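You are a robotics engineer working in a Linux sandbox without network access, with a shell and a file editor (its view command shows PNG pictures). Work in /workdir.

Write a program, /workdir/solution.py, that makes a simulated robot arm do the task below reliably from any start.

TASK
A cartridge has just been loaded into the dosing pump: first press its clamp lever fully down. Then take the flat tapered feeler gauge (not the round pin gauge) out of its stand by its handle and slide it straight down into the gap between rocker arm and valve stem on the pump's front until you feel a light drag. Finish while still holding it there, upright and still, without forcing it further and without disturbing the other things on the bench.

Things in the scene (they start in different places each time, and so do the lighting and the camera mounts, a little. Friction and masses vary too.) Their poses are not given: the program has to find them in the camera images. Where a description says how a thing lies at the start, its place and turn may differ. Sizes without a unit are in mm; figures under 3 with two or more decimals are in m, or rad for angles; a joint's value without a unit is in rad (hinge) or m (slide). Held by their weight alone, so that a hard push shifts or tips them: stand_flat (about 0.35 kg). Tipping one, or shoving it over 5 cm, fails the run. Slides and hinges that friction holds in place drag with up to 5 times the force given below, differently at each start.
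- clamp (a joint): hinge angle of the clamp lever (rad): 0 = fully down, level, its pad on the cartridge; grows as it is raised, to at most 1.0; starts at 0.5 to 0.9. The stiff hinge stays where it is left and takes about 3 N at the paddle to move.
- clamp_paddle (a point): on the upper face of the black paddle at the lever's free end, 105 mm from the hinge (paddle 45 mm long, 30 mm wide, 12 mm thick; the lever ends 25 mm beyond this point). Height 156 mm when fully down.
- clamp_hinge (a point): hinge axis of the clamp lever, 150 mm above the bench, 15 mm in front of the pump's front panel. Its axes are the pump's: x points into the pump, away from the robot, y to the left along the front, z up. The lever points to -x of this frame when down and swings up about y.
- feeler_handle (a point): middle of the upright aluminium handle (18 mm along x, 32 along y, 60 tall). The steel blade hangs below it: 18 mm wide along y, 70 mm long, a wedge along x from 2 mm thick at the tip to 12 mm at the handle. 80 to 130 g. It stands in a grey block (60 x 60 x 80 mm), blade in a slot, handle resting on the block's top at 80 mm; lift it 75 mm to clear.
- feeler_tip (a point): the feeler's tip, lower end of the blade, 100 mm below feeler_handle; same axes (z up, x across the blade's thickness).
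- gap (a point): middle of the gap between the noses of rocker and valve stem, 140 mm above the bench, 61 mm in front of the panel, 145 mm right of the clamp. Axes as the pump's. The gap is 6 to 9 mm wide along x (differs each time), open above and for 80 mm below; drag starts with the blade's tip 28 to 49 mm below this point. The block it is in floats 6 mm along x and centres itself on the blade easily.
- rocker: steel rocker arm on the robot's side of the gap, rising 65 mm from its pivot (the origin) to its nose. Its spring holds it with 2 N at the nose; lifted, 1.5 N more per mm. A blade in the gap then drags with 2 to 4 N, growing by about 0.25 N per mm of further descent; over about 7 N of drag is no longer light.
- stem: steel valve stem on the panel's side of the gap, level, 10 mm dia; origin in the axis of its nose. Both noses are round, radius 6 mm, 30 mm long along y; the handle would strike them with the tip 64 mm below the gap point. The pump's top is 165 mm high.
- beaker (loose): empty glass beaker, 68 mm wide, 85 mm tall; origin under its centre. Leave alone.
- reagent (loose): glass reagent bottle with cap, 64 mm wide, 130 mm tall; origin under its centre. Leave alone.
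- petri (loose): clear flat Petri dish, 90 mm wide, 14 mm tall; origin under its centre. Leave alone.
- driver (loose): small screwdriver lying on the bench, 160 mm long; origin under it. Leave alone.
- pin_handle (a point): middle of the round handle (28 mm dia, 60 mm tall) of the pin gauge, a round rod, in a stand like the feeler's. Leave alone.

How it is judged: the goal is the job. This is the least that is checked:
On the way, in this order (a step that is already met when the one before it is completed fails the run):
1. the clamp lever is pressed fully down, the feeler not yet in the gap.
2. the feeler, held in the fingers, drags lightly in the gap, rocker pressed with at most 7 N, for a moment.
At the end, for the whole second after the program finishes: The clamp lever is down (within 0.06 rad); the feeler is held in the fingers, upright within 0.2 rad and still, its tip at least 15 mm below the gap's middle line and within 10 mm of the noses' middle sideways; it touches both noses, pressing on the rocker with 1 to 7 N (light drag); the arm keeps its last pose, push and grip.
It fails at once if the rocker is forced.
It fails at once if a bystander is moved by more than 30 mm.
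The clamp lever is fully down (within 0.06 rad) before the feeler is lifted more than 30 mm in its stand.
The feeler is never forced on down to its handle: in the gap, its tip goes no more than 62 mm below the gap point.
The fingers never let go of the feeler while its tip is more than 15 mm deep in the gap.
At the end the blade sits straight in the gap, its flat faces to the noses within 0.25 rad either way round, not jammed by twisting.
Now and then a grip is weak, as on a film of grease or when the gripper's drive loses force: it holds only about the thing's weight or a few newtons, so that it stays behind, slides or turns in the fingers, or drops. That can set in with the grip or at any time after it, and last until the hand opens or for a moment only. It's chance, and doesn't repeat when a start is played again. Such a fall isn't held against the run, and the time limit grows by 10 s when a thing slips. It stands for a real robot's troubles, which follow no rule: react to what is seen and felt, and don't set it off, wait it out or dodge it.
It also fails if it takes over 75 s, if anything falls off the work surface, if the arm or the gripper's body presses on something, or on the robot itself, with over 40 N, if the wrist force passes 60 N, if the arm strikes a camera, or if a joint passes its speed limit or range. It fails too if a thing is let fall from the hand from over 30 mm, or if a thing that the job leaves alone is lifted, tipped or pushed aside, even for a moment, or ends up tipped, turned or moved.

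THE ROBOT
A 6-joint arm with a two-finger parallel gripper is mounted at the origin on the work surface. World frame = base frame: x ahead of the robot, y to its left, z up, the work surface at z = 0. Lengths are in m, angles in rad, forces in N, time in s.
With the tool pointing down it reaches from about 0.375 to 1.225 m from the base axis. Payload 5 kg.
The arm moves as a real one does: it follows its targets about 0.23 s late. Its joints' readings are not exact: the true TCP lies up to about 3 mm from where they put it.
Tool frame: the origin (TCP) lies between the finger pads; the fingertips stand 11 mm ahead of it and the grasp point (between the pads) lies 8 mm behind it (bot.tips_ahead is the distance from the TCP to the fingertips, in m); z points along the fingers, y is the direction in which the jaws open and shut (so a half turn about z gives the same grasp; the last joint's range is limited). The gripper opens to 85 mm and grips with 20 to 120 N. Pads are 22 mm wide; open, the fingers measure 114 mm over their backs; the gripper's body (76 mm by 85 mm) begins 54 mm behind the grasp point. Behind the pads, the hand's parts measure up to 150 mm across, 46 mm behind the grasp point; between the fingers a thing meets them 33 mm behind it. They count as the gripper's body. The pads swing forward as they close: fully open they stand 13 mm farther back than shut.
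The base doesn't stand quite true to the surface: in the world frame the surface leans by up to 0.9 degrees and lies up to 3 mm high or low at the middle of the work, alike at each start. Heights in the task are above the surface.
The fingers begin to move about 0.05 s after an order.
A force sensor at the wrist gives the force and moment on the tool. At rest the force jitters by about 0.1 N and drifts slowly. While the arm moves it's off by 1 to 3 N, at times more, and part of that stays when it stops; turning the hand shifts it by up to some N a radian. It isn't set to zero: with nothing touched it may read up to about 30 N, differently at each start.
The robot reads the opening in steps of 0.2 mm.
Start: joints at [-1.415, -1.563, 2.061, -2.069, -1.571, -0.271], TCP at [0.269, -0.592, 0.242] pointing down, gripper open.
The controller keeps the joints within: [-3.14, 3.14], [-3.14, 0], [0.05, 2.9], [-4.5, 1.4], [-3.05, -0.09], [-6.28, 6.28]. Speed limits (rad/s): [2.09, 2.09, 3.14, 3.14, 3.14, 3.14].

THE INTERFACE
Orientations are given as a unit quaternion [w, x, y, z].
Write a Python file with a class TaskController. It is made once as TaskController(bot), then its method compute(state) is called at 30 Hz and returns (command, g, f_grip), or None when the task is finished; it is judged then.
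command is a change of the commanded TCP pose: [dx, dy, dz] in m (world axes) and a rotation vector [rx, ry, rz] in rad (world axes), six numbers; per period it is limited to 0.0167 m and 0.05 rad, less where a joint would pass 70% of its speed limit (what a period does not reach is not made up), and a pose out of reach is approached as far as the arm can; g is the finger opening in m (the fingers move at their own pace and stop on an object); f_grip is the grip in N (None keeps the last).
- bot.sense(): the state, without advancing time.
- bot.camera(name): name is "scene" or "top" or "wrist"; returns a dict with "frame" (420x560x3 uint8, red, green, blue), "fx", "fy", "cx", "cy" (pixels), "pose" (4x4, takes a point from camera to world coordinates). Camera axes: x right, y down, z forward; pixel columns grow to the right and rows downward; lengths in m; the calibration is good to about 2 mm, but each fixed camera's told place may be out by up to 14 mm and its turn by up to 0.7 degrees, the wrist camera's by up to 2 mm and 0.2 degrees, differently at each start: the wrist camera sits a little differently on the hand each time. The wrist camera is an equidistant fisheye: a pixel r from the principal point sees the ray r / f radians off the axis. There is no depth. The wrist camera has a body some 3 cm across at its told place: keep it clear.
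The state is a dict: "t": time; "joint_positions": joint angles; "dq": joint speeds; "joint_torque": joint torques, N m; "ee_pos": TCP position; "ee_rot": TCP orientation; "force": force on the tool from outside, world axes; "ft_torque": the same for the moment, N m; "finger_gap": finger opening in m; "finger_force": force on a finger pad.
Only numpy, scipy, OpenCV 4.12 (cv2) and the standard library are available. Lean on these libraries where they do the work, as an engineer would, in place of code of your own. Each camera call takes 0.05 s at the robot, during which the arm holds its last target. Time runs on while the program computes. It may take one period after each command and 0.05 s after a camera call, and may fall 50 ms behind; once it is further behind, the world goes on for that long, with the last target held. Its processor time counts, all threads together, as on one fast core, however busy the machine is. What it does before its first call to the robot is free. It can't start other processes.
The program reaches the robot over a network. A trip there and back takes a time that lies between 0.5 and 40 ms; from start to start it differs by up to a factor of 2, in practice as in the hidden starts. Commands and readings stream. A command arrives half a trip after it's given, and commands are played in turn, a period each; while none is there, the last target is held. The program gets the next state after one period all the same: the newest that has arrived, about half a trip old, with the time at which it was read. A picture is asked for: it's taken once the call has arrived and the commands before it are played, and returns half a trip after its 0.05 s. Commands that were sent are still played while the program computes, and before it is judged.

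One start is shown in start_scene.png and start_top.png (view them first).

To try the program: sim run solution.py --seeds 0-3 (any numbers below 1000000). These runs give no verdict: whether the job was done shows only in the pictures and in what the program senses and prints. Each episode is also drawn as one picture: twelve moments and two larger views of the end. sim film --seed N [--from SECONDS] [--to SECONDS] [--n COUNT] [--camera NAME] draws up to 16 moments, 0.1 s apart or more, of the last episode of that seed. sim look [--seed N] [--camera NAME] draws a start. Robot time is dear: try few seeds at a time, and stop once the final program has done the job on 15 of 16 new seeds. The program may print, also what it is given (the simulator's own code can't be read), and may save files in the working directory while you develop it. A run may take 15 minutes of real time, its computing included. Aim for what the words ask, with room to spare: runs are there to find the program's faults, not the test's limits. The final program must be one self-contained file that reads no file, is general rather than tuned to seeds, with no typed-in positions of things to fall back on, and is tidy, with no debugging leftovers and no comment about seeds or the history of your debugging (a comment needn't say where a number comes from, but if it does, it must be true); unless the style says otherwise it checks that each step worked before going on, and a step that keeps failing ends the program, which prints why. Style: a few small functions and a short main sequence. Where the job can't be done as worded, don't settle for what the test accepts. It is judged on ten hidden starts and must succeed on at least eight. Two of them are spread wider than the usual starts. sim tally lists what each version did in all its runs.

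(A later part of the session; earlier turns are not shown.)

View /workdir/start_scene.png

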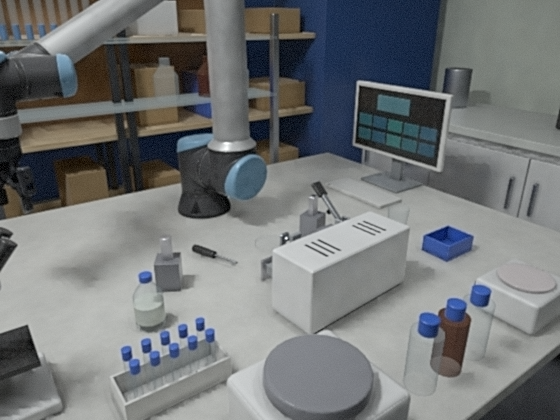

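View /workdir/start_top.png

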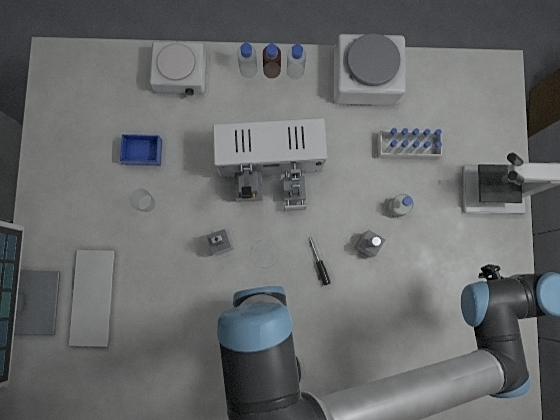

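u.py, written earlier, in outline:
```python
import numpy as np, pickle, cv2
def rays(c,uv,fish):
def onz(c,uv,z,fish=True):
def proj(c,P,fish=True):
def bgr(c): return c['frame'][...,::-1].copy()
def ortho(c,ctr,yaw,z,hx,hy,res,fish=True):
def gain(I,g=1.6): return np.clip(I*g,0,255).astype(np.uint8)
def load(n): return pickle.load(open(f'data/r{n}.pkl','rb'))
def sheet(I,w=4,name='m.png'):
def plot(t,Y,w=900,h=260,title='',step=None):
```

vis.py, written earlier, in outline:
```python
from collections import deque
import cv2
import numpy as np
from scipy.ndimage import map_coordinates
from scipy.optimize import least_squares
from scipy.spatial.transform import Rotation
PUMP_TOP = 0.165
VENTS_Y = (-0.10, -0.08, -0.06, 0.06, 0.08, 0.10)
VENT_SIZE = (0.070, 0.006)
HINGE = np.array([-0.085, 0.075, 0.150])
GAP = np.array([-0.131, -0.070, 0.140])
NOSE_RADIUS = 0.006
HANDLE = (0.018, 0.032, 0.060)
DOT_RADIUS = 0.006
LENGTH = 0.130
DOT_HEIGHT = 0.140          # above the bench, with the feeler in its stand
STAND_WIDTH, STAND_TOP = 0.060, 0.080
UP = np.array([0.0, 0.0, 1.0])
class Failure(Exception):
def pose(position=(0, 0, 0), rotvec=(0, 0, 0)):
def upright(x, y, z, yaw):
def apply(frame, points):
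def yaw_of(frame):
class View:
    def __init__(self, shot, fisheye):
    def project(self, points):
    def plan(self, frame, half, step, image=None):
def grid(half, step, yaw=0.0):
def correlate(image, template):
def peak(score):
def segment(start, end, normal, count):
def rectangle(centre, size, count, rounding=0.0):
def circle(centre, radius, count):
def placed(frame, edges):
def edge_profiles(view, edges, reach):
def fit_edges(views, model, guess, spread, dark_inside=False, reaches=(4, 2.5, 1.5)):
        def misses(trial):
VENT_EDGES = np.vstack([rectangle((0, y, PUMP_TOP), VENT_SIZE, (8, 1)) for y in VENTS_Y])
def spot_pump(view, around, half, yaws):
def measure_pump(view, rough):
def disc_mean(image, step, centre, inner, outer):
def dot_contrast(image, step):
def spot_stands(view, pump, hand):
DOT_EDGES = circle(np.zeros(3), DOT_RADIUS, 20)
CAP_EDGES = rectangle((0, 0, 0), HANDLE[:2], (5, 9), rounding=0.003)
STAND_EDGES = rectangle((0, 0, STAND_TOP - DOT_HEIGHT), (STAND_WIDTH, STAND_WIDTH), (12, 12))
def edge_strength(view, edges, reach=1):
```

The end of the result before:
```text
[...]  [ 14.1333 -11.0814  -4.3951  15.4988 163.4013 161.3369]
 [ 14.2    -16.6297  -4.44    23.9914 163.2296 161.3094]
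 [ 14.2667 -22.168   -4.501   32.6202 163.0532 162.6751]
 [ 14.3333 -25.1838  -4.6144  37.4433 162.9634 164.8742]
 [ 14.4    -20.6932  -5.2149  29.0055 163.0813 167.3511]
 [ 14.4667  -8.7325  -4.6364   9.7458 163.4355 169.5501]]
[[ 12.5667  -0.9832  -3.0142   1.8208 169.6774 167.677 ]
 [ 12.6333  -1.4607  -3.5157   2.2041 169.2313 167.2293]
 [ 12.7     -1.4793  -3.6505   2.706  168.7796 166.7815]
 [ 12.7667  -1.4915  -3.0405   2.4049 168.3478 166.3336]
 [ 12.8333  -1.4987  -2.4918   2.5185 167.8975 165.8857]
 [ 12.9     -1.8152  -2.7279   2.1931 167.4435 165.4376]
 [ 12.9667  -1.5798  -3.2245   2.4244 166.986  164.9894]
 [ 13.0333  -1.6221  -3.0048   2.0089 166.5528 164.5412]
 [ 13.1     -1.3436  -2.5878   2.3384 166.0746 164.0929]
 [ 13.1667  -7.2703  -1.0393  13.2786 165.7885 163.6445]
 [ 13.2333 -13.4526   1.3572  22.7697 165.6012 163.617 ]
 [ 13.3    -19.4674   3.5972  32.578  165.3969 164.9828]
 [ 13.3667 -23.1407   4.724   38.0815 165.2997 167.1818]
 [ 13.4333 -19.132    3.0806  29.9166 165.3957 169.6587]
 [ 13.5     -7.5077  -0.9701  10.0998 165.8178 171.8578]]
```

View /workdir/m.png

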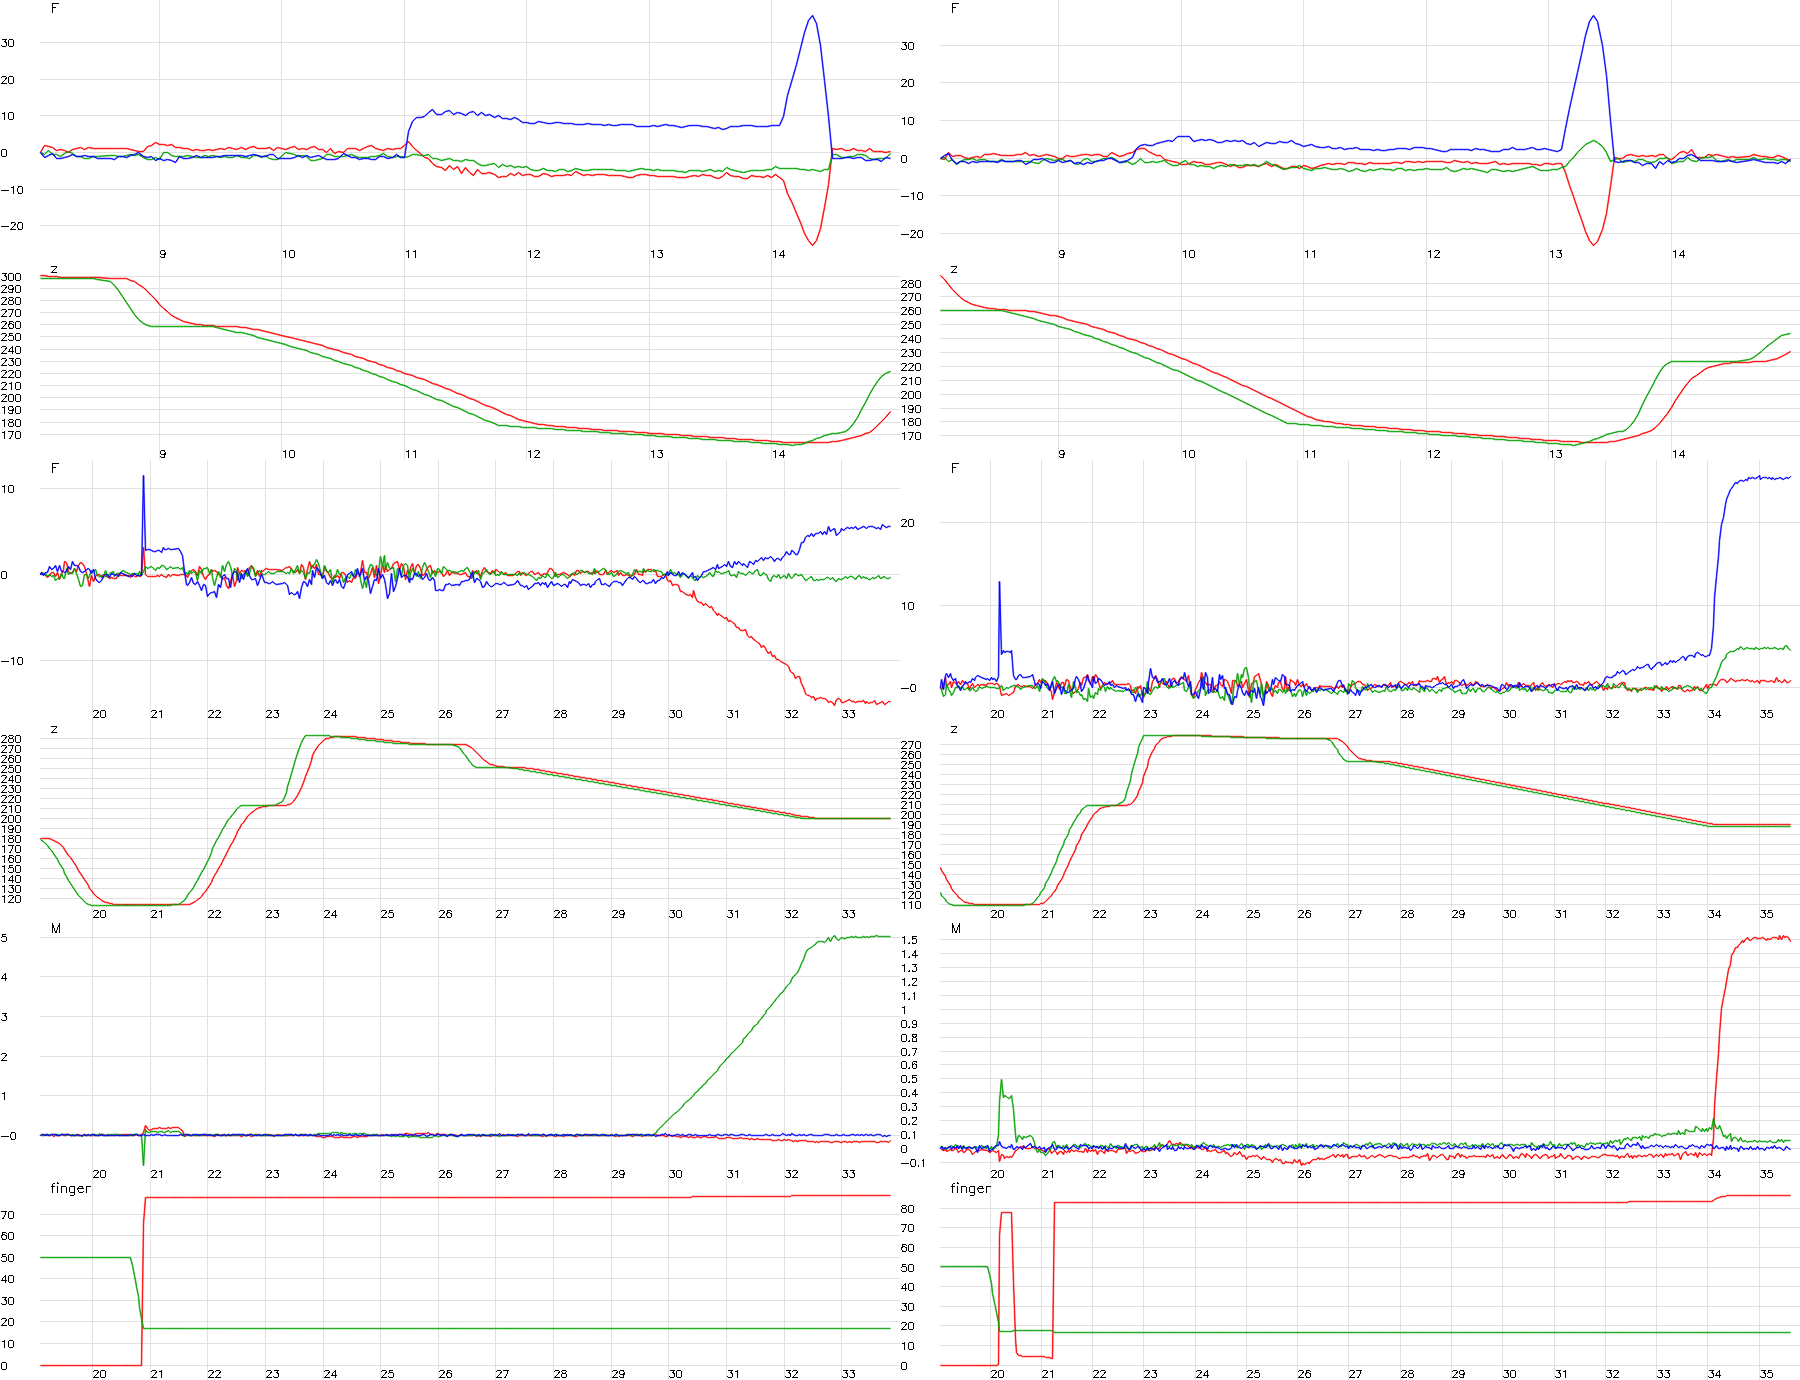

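```bash
cd /workdir; cat > t2.py <<'E'
from u import *
from vis import *
I=[];J=[]
for n,pp in ((3,(.7602,.0606,-.0028,.0246)),(4,(.6382,-.1308,-.001,-.1727))):
    P,L=load(n);pump=upright(*pp);g=apply(pump,GAP)
    for k in (2,10,11,12):
        O=gain(ortho(P[k],g,pp[3],g[2],.04,.04,.00016),1.8);cv2.drawMarker(O,(250,250),(0,0,255),0,20);I.append(O)
    for k in (7,8,9,12):
        J.append(gain(cv2.resize(bgr(P[k])[170:370,250:350],None,fx=4,fy=4,interpolation=cv2.INTER_CUBIC),1.5))
    t,F,M,p,c,ff,fg=arr(L);m=t>28.5
    print(np.c_[t,(g[2]+.102-p[:,2])*1e3,F-F[m][:20].mean(0),M-M[m][:20].mean(0),(p-c)[:,:2]*1e3][m][::5].round(2))
    from scipy.spatial.transform import Rotation as R
    st=P[2]['st'];T=pose(st['ee_pos'],R.from_quat(st['ee_rot'],scalar_first=True).as_rotvec());print(np.linalg.inv(T)@P[2]['pose'],P[2]['fx'],P[2]['cx'],P[2]['cy'])
sheet(I,4);sheet(J,4,'m2.png')
E
python3 t2.py
```

View /workdir/m.png

View /workdir/m2.png

```text
[[ 28.53  -1.59  -0.01  -0.03  -0.09   0.01   0.01   0.01  -0.09   0.  ]
 [ 28.7    0.07  -0.08   0.45  -0.13  -0.01  -0.01   0.01  -0.09   0.03]
 [ 28.87   1.75  -0.18   0.45  -0.1   -0.    -0.     0.    -0.1    0.03]
 [ 29.03   3.41  -0.03  -0.46   0.19   0.    -0.    -0.01  -0.1    0.02]
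 [ 29.2    5.07  -0.35   0.03  -0.29  -0.    -0.01  -0.01  -0.09   0.01]
 [ 29.37   6.75  -0.37  -0.21   0.49  -0.02   0.02   0.    -0.1    0.02]
 [ 29.53   8.4   -0.33  -0.05   0.31  -0.02   0.01   0.01  -0.09   0.02]
 [ 29.7   10.07   0.32   0.04   0.11  -0.    -0.01  -0.01  -0.08   0.01]
 [ 29.87  11.76  -0.44   0.11   0.69  -0.01   0.23   0.    -0.12   0.  ]
 [ 30.03  13.48  -0.96   0.32   1.27  -0.01   0.44  -0.    -0.17   0.03]
 [ 30.2   15.17  -2.17  -0.56   0.93  -0.05   0.68  -0.01  -0.23   0.03]
 [ 30.37  16.86  -2.53  -0.42   0.94  -0.03   0.92   0.02  -0.29   0.04]
 [ 30.53  18.57  -3.46  -0.65   0.72  -0.05   1.17  -0.01  -0.33   0.04]
 [ 30.7   20.29  -4.04  -0.03   1.59  -0.06   1.44   0.01  -0.39   0.04]
 [ 30.87  21.96  -4.71   0.09   1.74  -0.07   1.69   0.01  -0.44   0.04]
 [ 31.03  23.71  -5.66   0.14   2.53  -0.06   1.97  -0.    -0.52   0.08]
 [ 31.2   25.4   -6.42   0.13   2.53  -0.08   2.24  -0.    -0.57   0.06]
 [ 31.37  27.1   -7.29  -0.19   1.88  -0.09   2.55  -0.01  -0.63   0.08]
 [ 31.53  28.82  -8.17   0.29   2.59  -0.08   2.83  -0.    -0.71   0.09]
 [ 31.7   30.52  -9.09  -0.21   2.9   -0.11   3.14   0.01  -0.78   0.09]
 [ 31.87  32.24 -10.13  -0.59   2.85  -0.13   3.46  -0.    -0.85   0.11]
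 [ 32.03  33.96 -10.71  -0.77   3.69  -0.13   3.76  -0.    -0.92   0.12]
 [ 32.2   35.68 -12.27  -0.2    3.41  -0.13   4.07  -0.    -1.01   0.14]
 [ 32.37  37.32 -14.03  -0.95   5.39  -0.13   4.58  -0.01  -1.03   0.11]
 [ 32.53  38.69 -14.89  -0.96   5.82  -0.17   4.81  -0.    -1.09   0.11]
 [ 32.7   39.22 -14.68  -0.87   6.03  -0.16   4.88   0.    -1.12   0.1 ]
 [ 32.87  39.35 -15.4   -0.95   6.43  -0.15   5.06  -0.01  -1.11   0.11]
 [ 33.03  39.39 -15.14  -0.73   6.14  -0.16   4.96   0.    -1.12   0.12]
 [ 33.2   39.39 -15.04  -0.58   6.33  -0.15   5.     0.01  -1.12   0.12]
 [ 33.37  39.4  -14.92  -0.55   6.58  -0.15   5.02  -0.    -1.13   0.13]
 [ 33.53  39.4  -15.17  -0.64   6.56  -0.16   5.01  -0.    -1.13   0.12]
 [ 33.7   39.41 -15.    -0.64   6.79  -0.14   5.02  -0.03  -1.12   0.12]]
[[-0.0005 -0.9449 -0.3274  0.084 ]
 [ 1.     -0.0004 -0.0002 -0.0095]
 [ 0.     -0.3274  0.9449 -0.1321]
 [ 0.      0.      0.      1.    ]] 325.19226210127806 279.64194571387173 209.3397568784394
[[28.53 -4.69  0.    0.23 -0.05  0.02 -0.   -0.   -0.05  0.04]
 [28.7  -2.99  0.23 -0.41  0.14 -0.01  0.   -0.   -0.09  0.04]
 [28.87 -1.35  0.48  0.2   0.13 -0.    0.02 -0.01 -0.06  0.03]
 [29.03  0.32 -0.43 -0.03 -0.4  -0.   -0.01 -0.01 -0.07  0.03]
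 [29.2   1.98 -0.55 -0.39  0.44  0.01  0.01 -0.01 -0.07  0.04]
 [29.37  3.65 -0.16 -0.19  0.19 -0.   -0.02 -0.01 -0.07  0.03]
 [29.53  5.32 -0.31  0.14  0.17 -0.   -0.01 -0.   -0.07  0.02]
 [29.7   6.99 -0.44  0.33  0.01  0.01  0.    0.   -0.07  0.05]
 [29.87  8.66 -1.02 -0.33 -0.28 -0.01 -0.01  0.   -0.07  0.03]
 [30.03 10.33 -0.78 -0.35 -0.12 -0.01 -0.01  0.02 -0.08  0.03]
 [30.2  11.98 -0.5   0.26 -0.19 -0.01 -0.01 -0.03 -0.06  0.03]
 [30.37 13.66 -0.53  0.13 -0.07  0.02 -0.    0.   -0.08  0.04]
 [30.53 15.31 -0.68  0.42 -0.48  0.   -0.01  0.   -0.07  0.03]
 [30.7  16.99 -1.1   0.1  -0.21 -0.01 -0.01 -0.01 -0.07  0.04]
 [30.87 18.64 -0.56  0.02 -0.12  0.01 -0.01  0.   -0.06  0.04]
 [31.03 20.33 -0.55 -0.11 -0.25 -0.02 -0.03 -0.   -0.07  0.05]
 [31.2  22.   -0.12 -0.19 -0.36 -0.02 -0.   -0.01 -0.06  0.03]
 [31.37 23.66 -0.19  0.21  0.05 -0.02 -0.   -0.02 -0.07  0.03]
 [31.53 25.32 -0.48  0.15 -0.17 -0.02 -0.01 -0.01 -0.07  0.03]
 [31.7  26.99 -0.42  0.34  0.09 -0.01  0.01  0.   -0.08  0.03]
 [31.87 28.64 -0.36  0.5  -0.35 -0.01  0.01  0.   -0.07  0.03]
 [32.03 30.22 -1.    0.77  1.1   0.01  0.01  0.01 -0.01 -0.02]
 [32.2  31.87 -0.8   0.58  1.17  0.    0.03  0.    0.01 -0.02]
 [32.37 33.52 -0.2   0.47  1.65 -0.01  0.04 -0.01  0.01 -0.03]
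 [32.53 35.16 -0.97  0.12  1.92 -0.01  0.05  0.02  0.03 -0.05]
 [32.7  36.81 -1.13  0.2   2.2   0.    0.03 -0.01  0.04 -0.06]
 [32.87 38.45 -1.06  0.23  2.23  0.02  0.06  0.    0.04 -0.07]
 [33.03 40.11 -0.91  0.23  2.78  0.    0.07  0.01  0.06 -0.09]
 [33.2  41.76 -0.65  0.07  2.56  0.01  0.07  0.01  0.06 -0.1 ]
 [33.37 43.43 -0.74  0.22  2.85  0.01  0.08  0.02  0.07 -0.09]
 [33.53 45.07 -1.28  0.37  3.43  0.03  0.07 -0.01  0.09 -0.11]
 [33.7  46.72 -1.17  0.19  3.69  0.02  0.09  0.02  0.11 -0.11]
 [33.87 48.37 -1.12  0.21  3.66  0.01  0.09  0.02  0.11 -0.11]
 [34.03 50.   -0.46  0.26  3.63  0.02  0.12  0.01  0.12 -0.13]
 [34.2  51.12 -0.23  2.35 15.63  0.74  0.12 -0.    0.53 -0.38]
 [34.37 51.41 -0.16  4.33 22.53  1.26  0.04  0.01  1.02 -0.65]
 [34.53 51.49 -0.01  4.75 24.51  1.5   0.05 -0.01  1.2  -0.71]
 [34.7  51.5   0.07  4.9  24.67  1.54  0.02 -0.01  1.25 -0.74]
 [34.87 51.5   0.05  5.03 25.15  1.57  0.02 -0.01  1.25 -0.76]
 [35.03 51.49 -0.    5.06 24.95  1.57  0.02 -0.01  1.26 -0.74]
 [35.2  51.51 -0.07  4.99 25.17  1.56  0.02 -0.01  1.24 -0.73]
 [35.37 51.5  -0.04  4.92 25.09  1.56  0.04 -0.    1.27 -0.75]
 [35.53 51.49 -0.21  5.34 25.22  1.58  0.03  0.01  1.27 -0.76]]
[[-0.0005 -0.9449 -0.3274  0.084 ]
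 [ 1.     -0.0005 -0.0001 -0.0094]
 [-0.     -0.3274  0.9449 -0.132 ]
 [ 0.      0.      0.      1.    ]] 325.19226210127806 279.64194571387173 209.3397568784394
```

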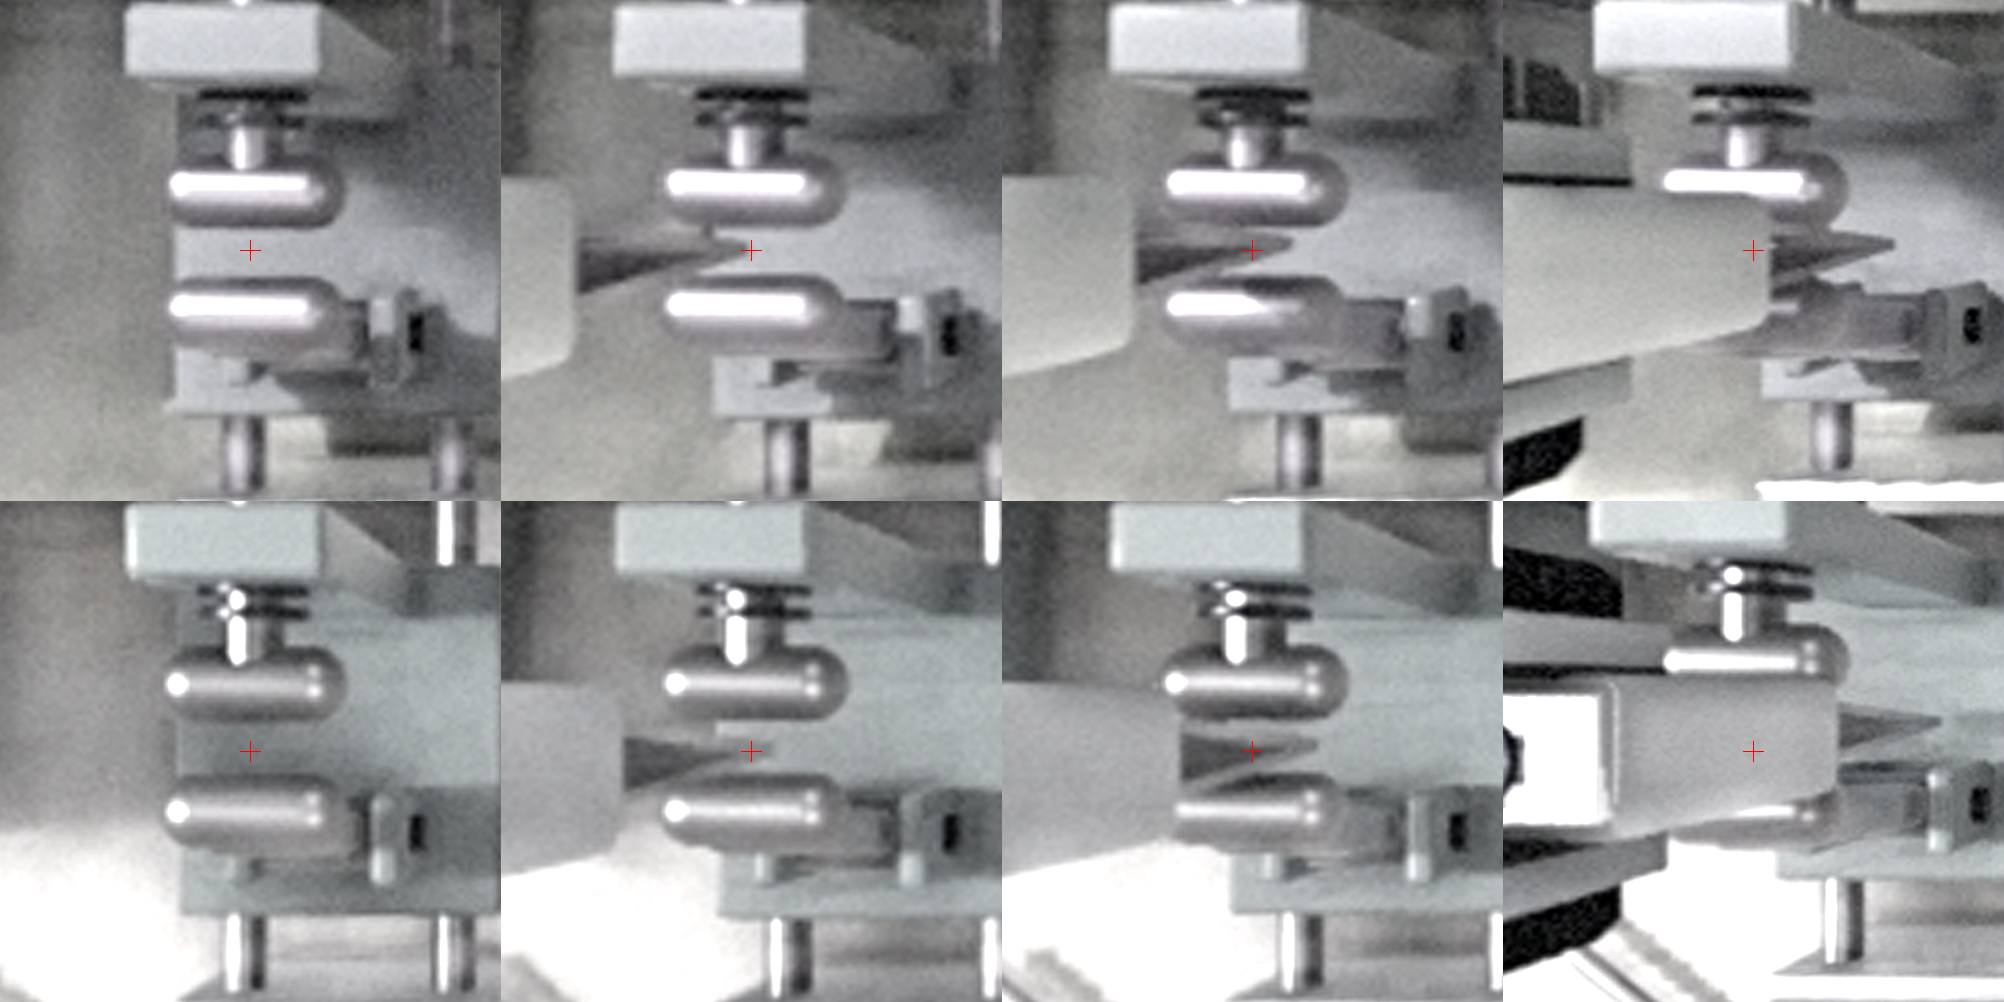

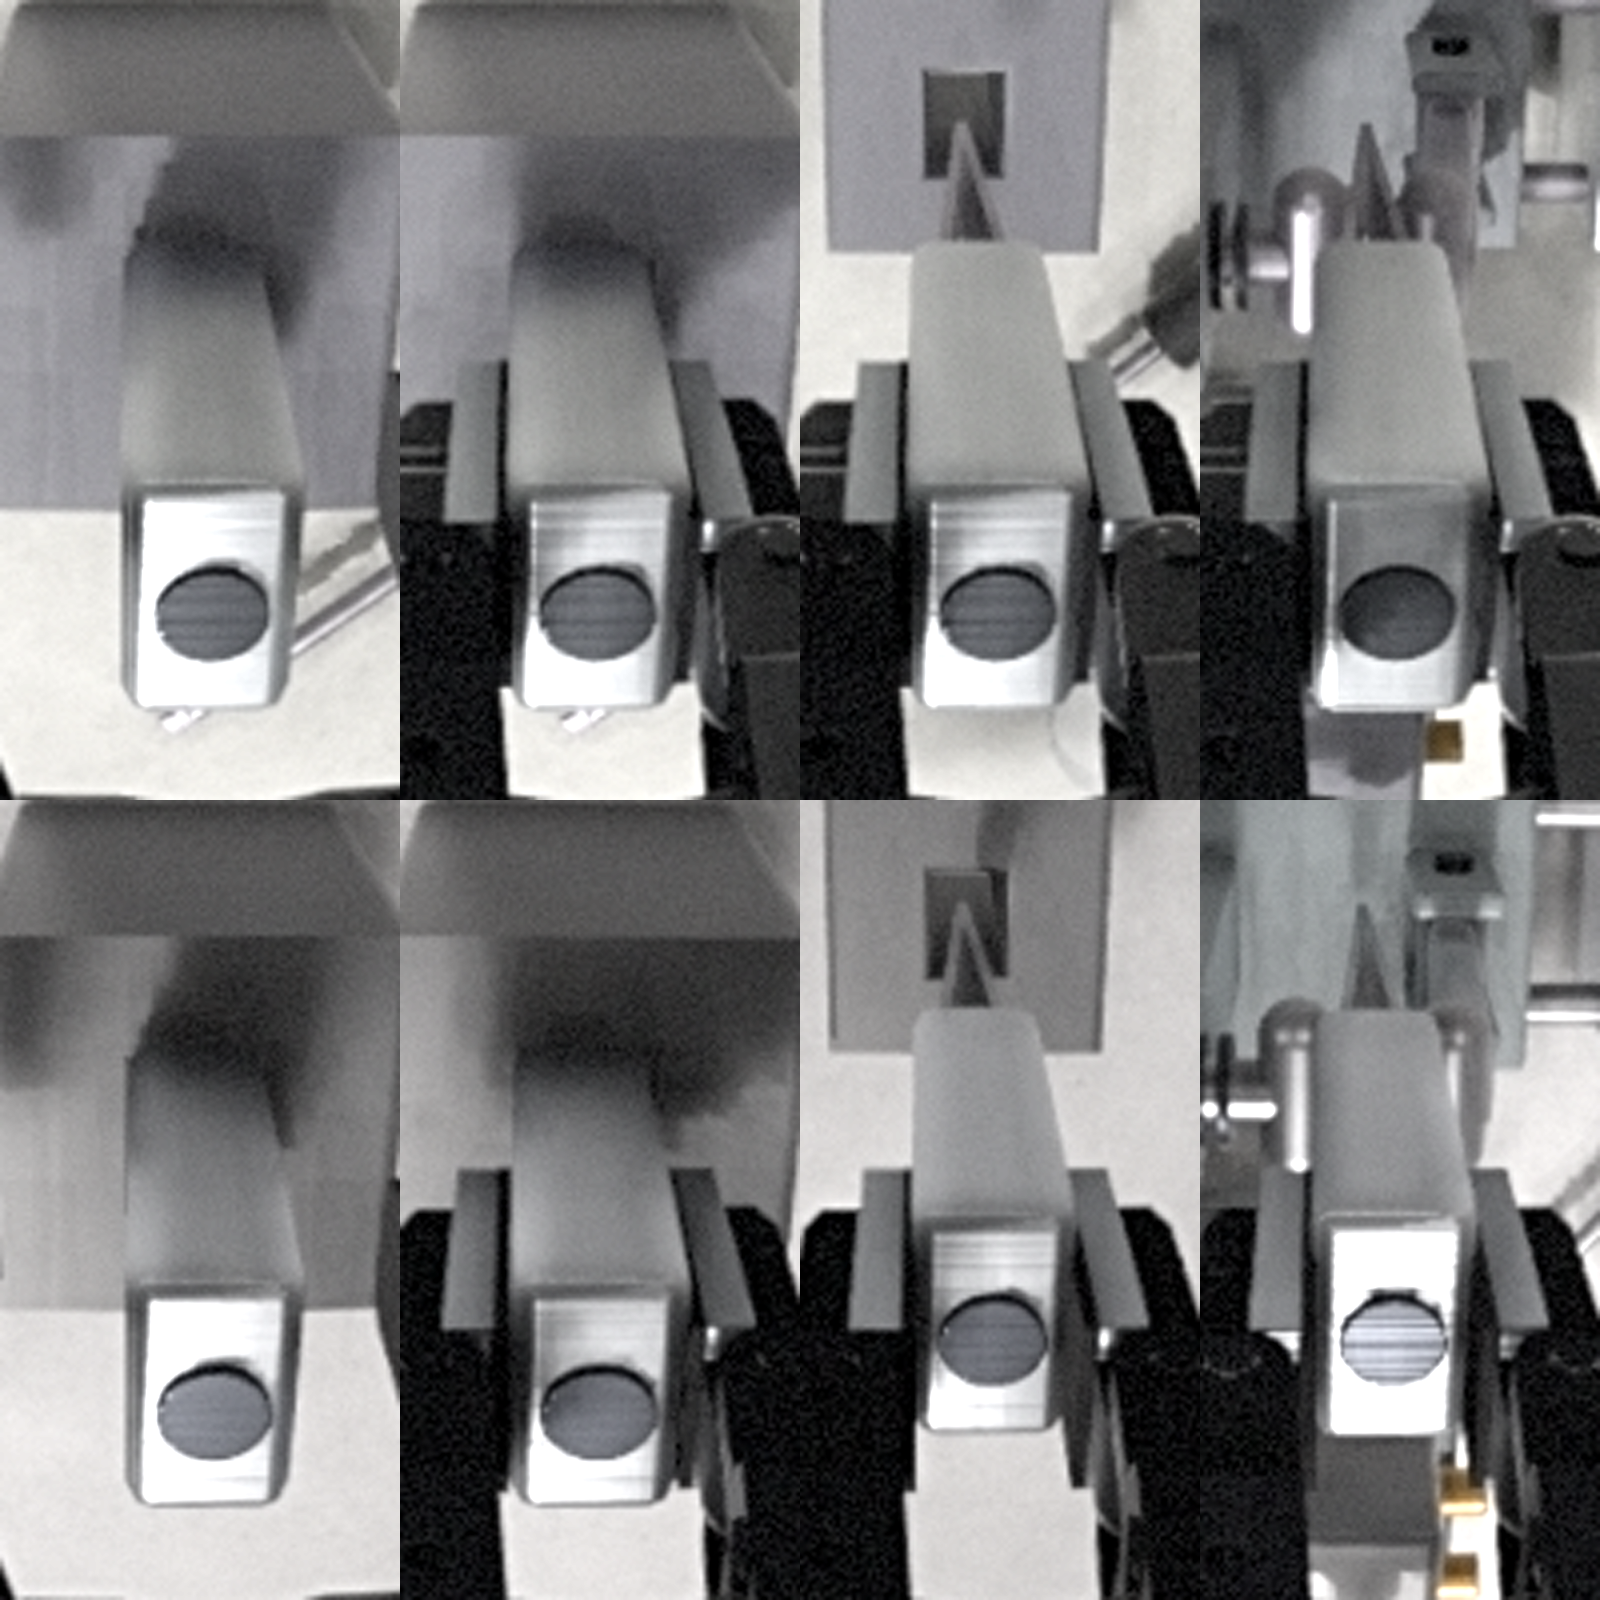

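```bash
cd /workdir; cp vis.py vis0.py; cat >> vis.py <<'E'


def best_frame(view, edges, frames):
    """Of many candidate frames, the one that lays the model's edges best on the picture's."""
    image = cv2.GaussianBlur(np.log(view.grey + 10), (0, 0), 1.2)
    slope = np.dstack(np.gradient(image)[::-1])
    frames, edges = np.asarray(frames, np.float32), edges.astype(np.float32)
    turn = frames[:, :3, :3].transpose(0, 2, 1)
    points = edges[:, :3] @ turn + frames[:, None, :3, 3]
    pixels = view.project(points)
    normals = view.project(points + 1e-3 * edges[:, 3:] @ turn) - pixels
    normals /= np.linalg.norm(normals, axis=2, keepdims=True)
    across = (cv2.remap(slope, pixels.astype(np.float32), None, cv2.INTER_LINEAR) * normals).sum(2)
    return int(np.argmax(np.minimum(np.abs(across), 0.05).mean(1)))


GRASP = pose((0, 0, -0.028), (np.pi / np.sqrt(2), -np.pi / np.sqrt(2), 0))
HELD_EDGES = np.vstack([
    DOT_EDGES,
    segment((-0.005, 0.0145, -0.001), (0.005, 0.0145, -0.001), (0, 1, 0), 8),
    segment((-0.005, -0.0145, -0.001), (0.005, -0.0145, -0.001), (0, -1, 0), 8),
    segment((-0.005, -0.016, -0.059), (0.005, -0.016, -0.059), (0, 0, -1), 8),
    *[segment((s * 0.009, -0.014, -0.003), (s * 0.009, -0.014, -0.057), (s, 0, 0), 10) for s in (-1, 1)],
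    *[segment((s * 0.0045, -0.009, -0.081), (s * 0.001, -0.009, -0.130), (s, 0, 0), 8) for s in (-1, 1)],
])


def in_hand(params):
    """Feeler frame in the tool frame, after a shift and a turn between the pads."""
    return GRASP @ pose(params[:3], (params[3], 0, 0))


def nose_edges(params):
    x, y, width = params
    edges = []
    for side in (-1, 1):
        axis = x + side * (width / 2 + NOSE_RADIUS)
        inner = x + side * width / 2
        edges.append(segment((inner, y - 0.009, 0), (inner, y + 0.009, 0), (-side, 0, 0), 14))
        ends = circle(np.array([axis, y, 0]), NOSE_RADIUS, 16)
        ends = ends[np.abs(ends[:, 4]) > 0.1]
        ends[:, 1] += 0.009 * np.sign(ends[:, 4])
        edges.append(ends)
    return np.vstack(edges)
E
cat > t3.py <<'E'
from u import *
from vis import *
import time
def tool(c): st=c['st'];return pose(st['ee_pos'],Rotation.from_quat(st['ee_rot'],scalar_first=True).as_rotvec())
def draw(v,E,box,k=4):
    y0,y1,x0,x1=box;O=gain(cv2.resize(v.rgb[y0:y1,x0:x1,::-1],None,fx=k,fy=k,interpolation=cv2.INTER_CUBIC),1.4)
    for p in v.project(E[:,:3]): cv2.circle(O,tuple(((p-(x0,y0)+.5)*k).astype(int).tolist()),1,(0,0,255),-1)
    return O
if __name__=='__main__':
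  J=[];I=[]
  for n,pp in ((3,(.7602,.0606,-.0028,.0246)),(4,(.6382,-.1308,-.001,-.1727))):
    P,L=load(n);pump=upright(*pp)
    for k in (8,9,10,12):
        v=View(P[k],True);T=tool(P[k]);t=time.process_time()
        C=[(0,y,z,a) for y in np.arange(-.004,.0041,.002) for z in np.arange(-.03,.008,.0015) for a in np.arange(-.1,.11,.02)]
        g=C[best_frame(v,HELD_EDGES,[T@in_hand(c) for c in C])]
        p,f=fit_edges([v],lambda p:placed(T@in_hand(p),HELD_EDGES),g,[.002,.003,.005,.05],np.arange(len(HELD_EDGES))<20)
        print(n,k,np.array(g),p,f,time.process_time()-t)
        J.append(draw(v,placed(T@in_hand(p),HELD_EDGES),(180,360,240,350)))
    for k in (2,10,11):
        v=View(P[k],True);G=pump@pose(GAP)
        p,f=fit_edges([v],lambda p:placed(G,nose_edges(p)),[0,0,.0075],[.003,.003,.003],True,(3,2,1.2));print('nose',p,f)
        I.append(draw(v,placed(G,nose_edges(p)),(140,240,240,340),5))
  sheet(J,4);sheet(I,3,'m2.png')
E
python3 t3.py
```

View /workdir/m.png

View /workdir/m2.png

```text
3 8 [ 0.     0.004 -0.003  0.08 ] [ 0.0013  0.0029 -0.0026  0.0935] 0.4625 0.05752936199999992
3 9 [ 0.      0.002  -0.0015 -0.02  ] [ 0.0016  0.001  -0.0008 -0.017 ] 0.875 0.05305999100000003
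3 10 [0.   0.   0.   0.02] [ 0.0018 -0.0016  0.0022  0.0117] 0.8625 0.054309261
3 12 [0.   0.   0.   0.02] [ 0.0017 -0.0019  0.0029  0.0118] 0.7875 0.050588399000000006
nose [-0.0004 -0.0003  0.0076] 0.7678571428571429
nose [-0.0001 -0.0001  0.0077] 0.7678571428571429
nose [-0.0002 -0.0005  0.008 ] 0.75
4 8 [ 0.     0.004 -0.003  0.   ] [ 0.001   0.0039 -0.0042 -0.0167] 0.5625 0.05688644300000001
4 9 [ 0.     0.004 -0.018 -0.02 ] [ 0.0012  0.0036 -0.0172 -0.0399] 0.85 0.04933795900000004
4 10 [ 0.     0.004 -0.018 -0.02 ] [ 0.0013  0.0018 -0.0141 -0.0225] 0.8 0.04926195900000008
4 12 [ 0.     0.004 -0.018 -0.02 ] [ 0.0013  0.0017 -0.0139 -0.0157] 0.75 0.05061100899999982
nose [ 0.0006 -0.0004  0.0081] 0.8214285714285714
nose [ 0.0006 -0.0003  0.0084] 0.7678571428571429
nose [ 0.0007 -0.0003  0.0089] 0.6964285714285714
```

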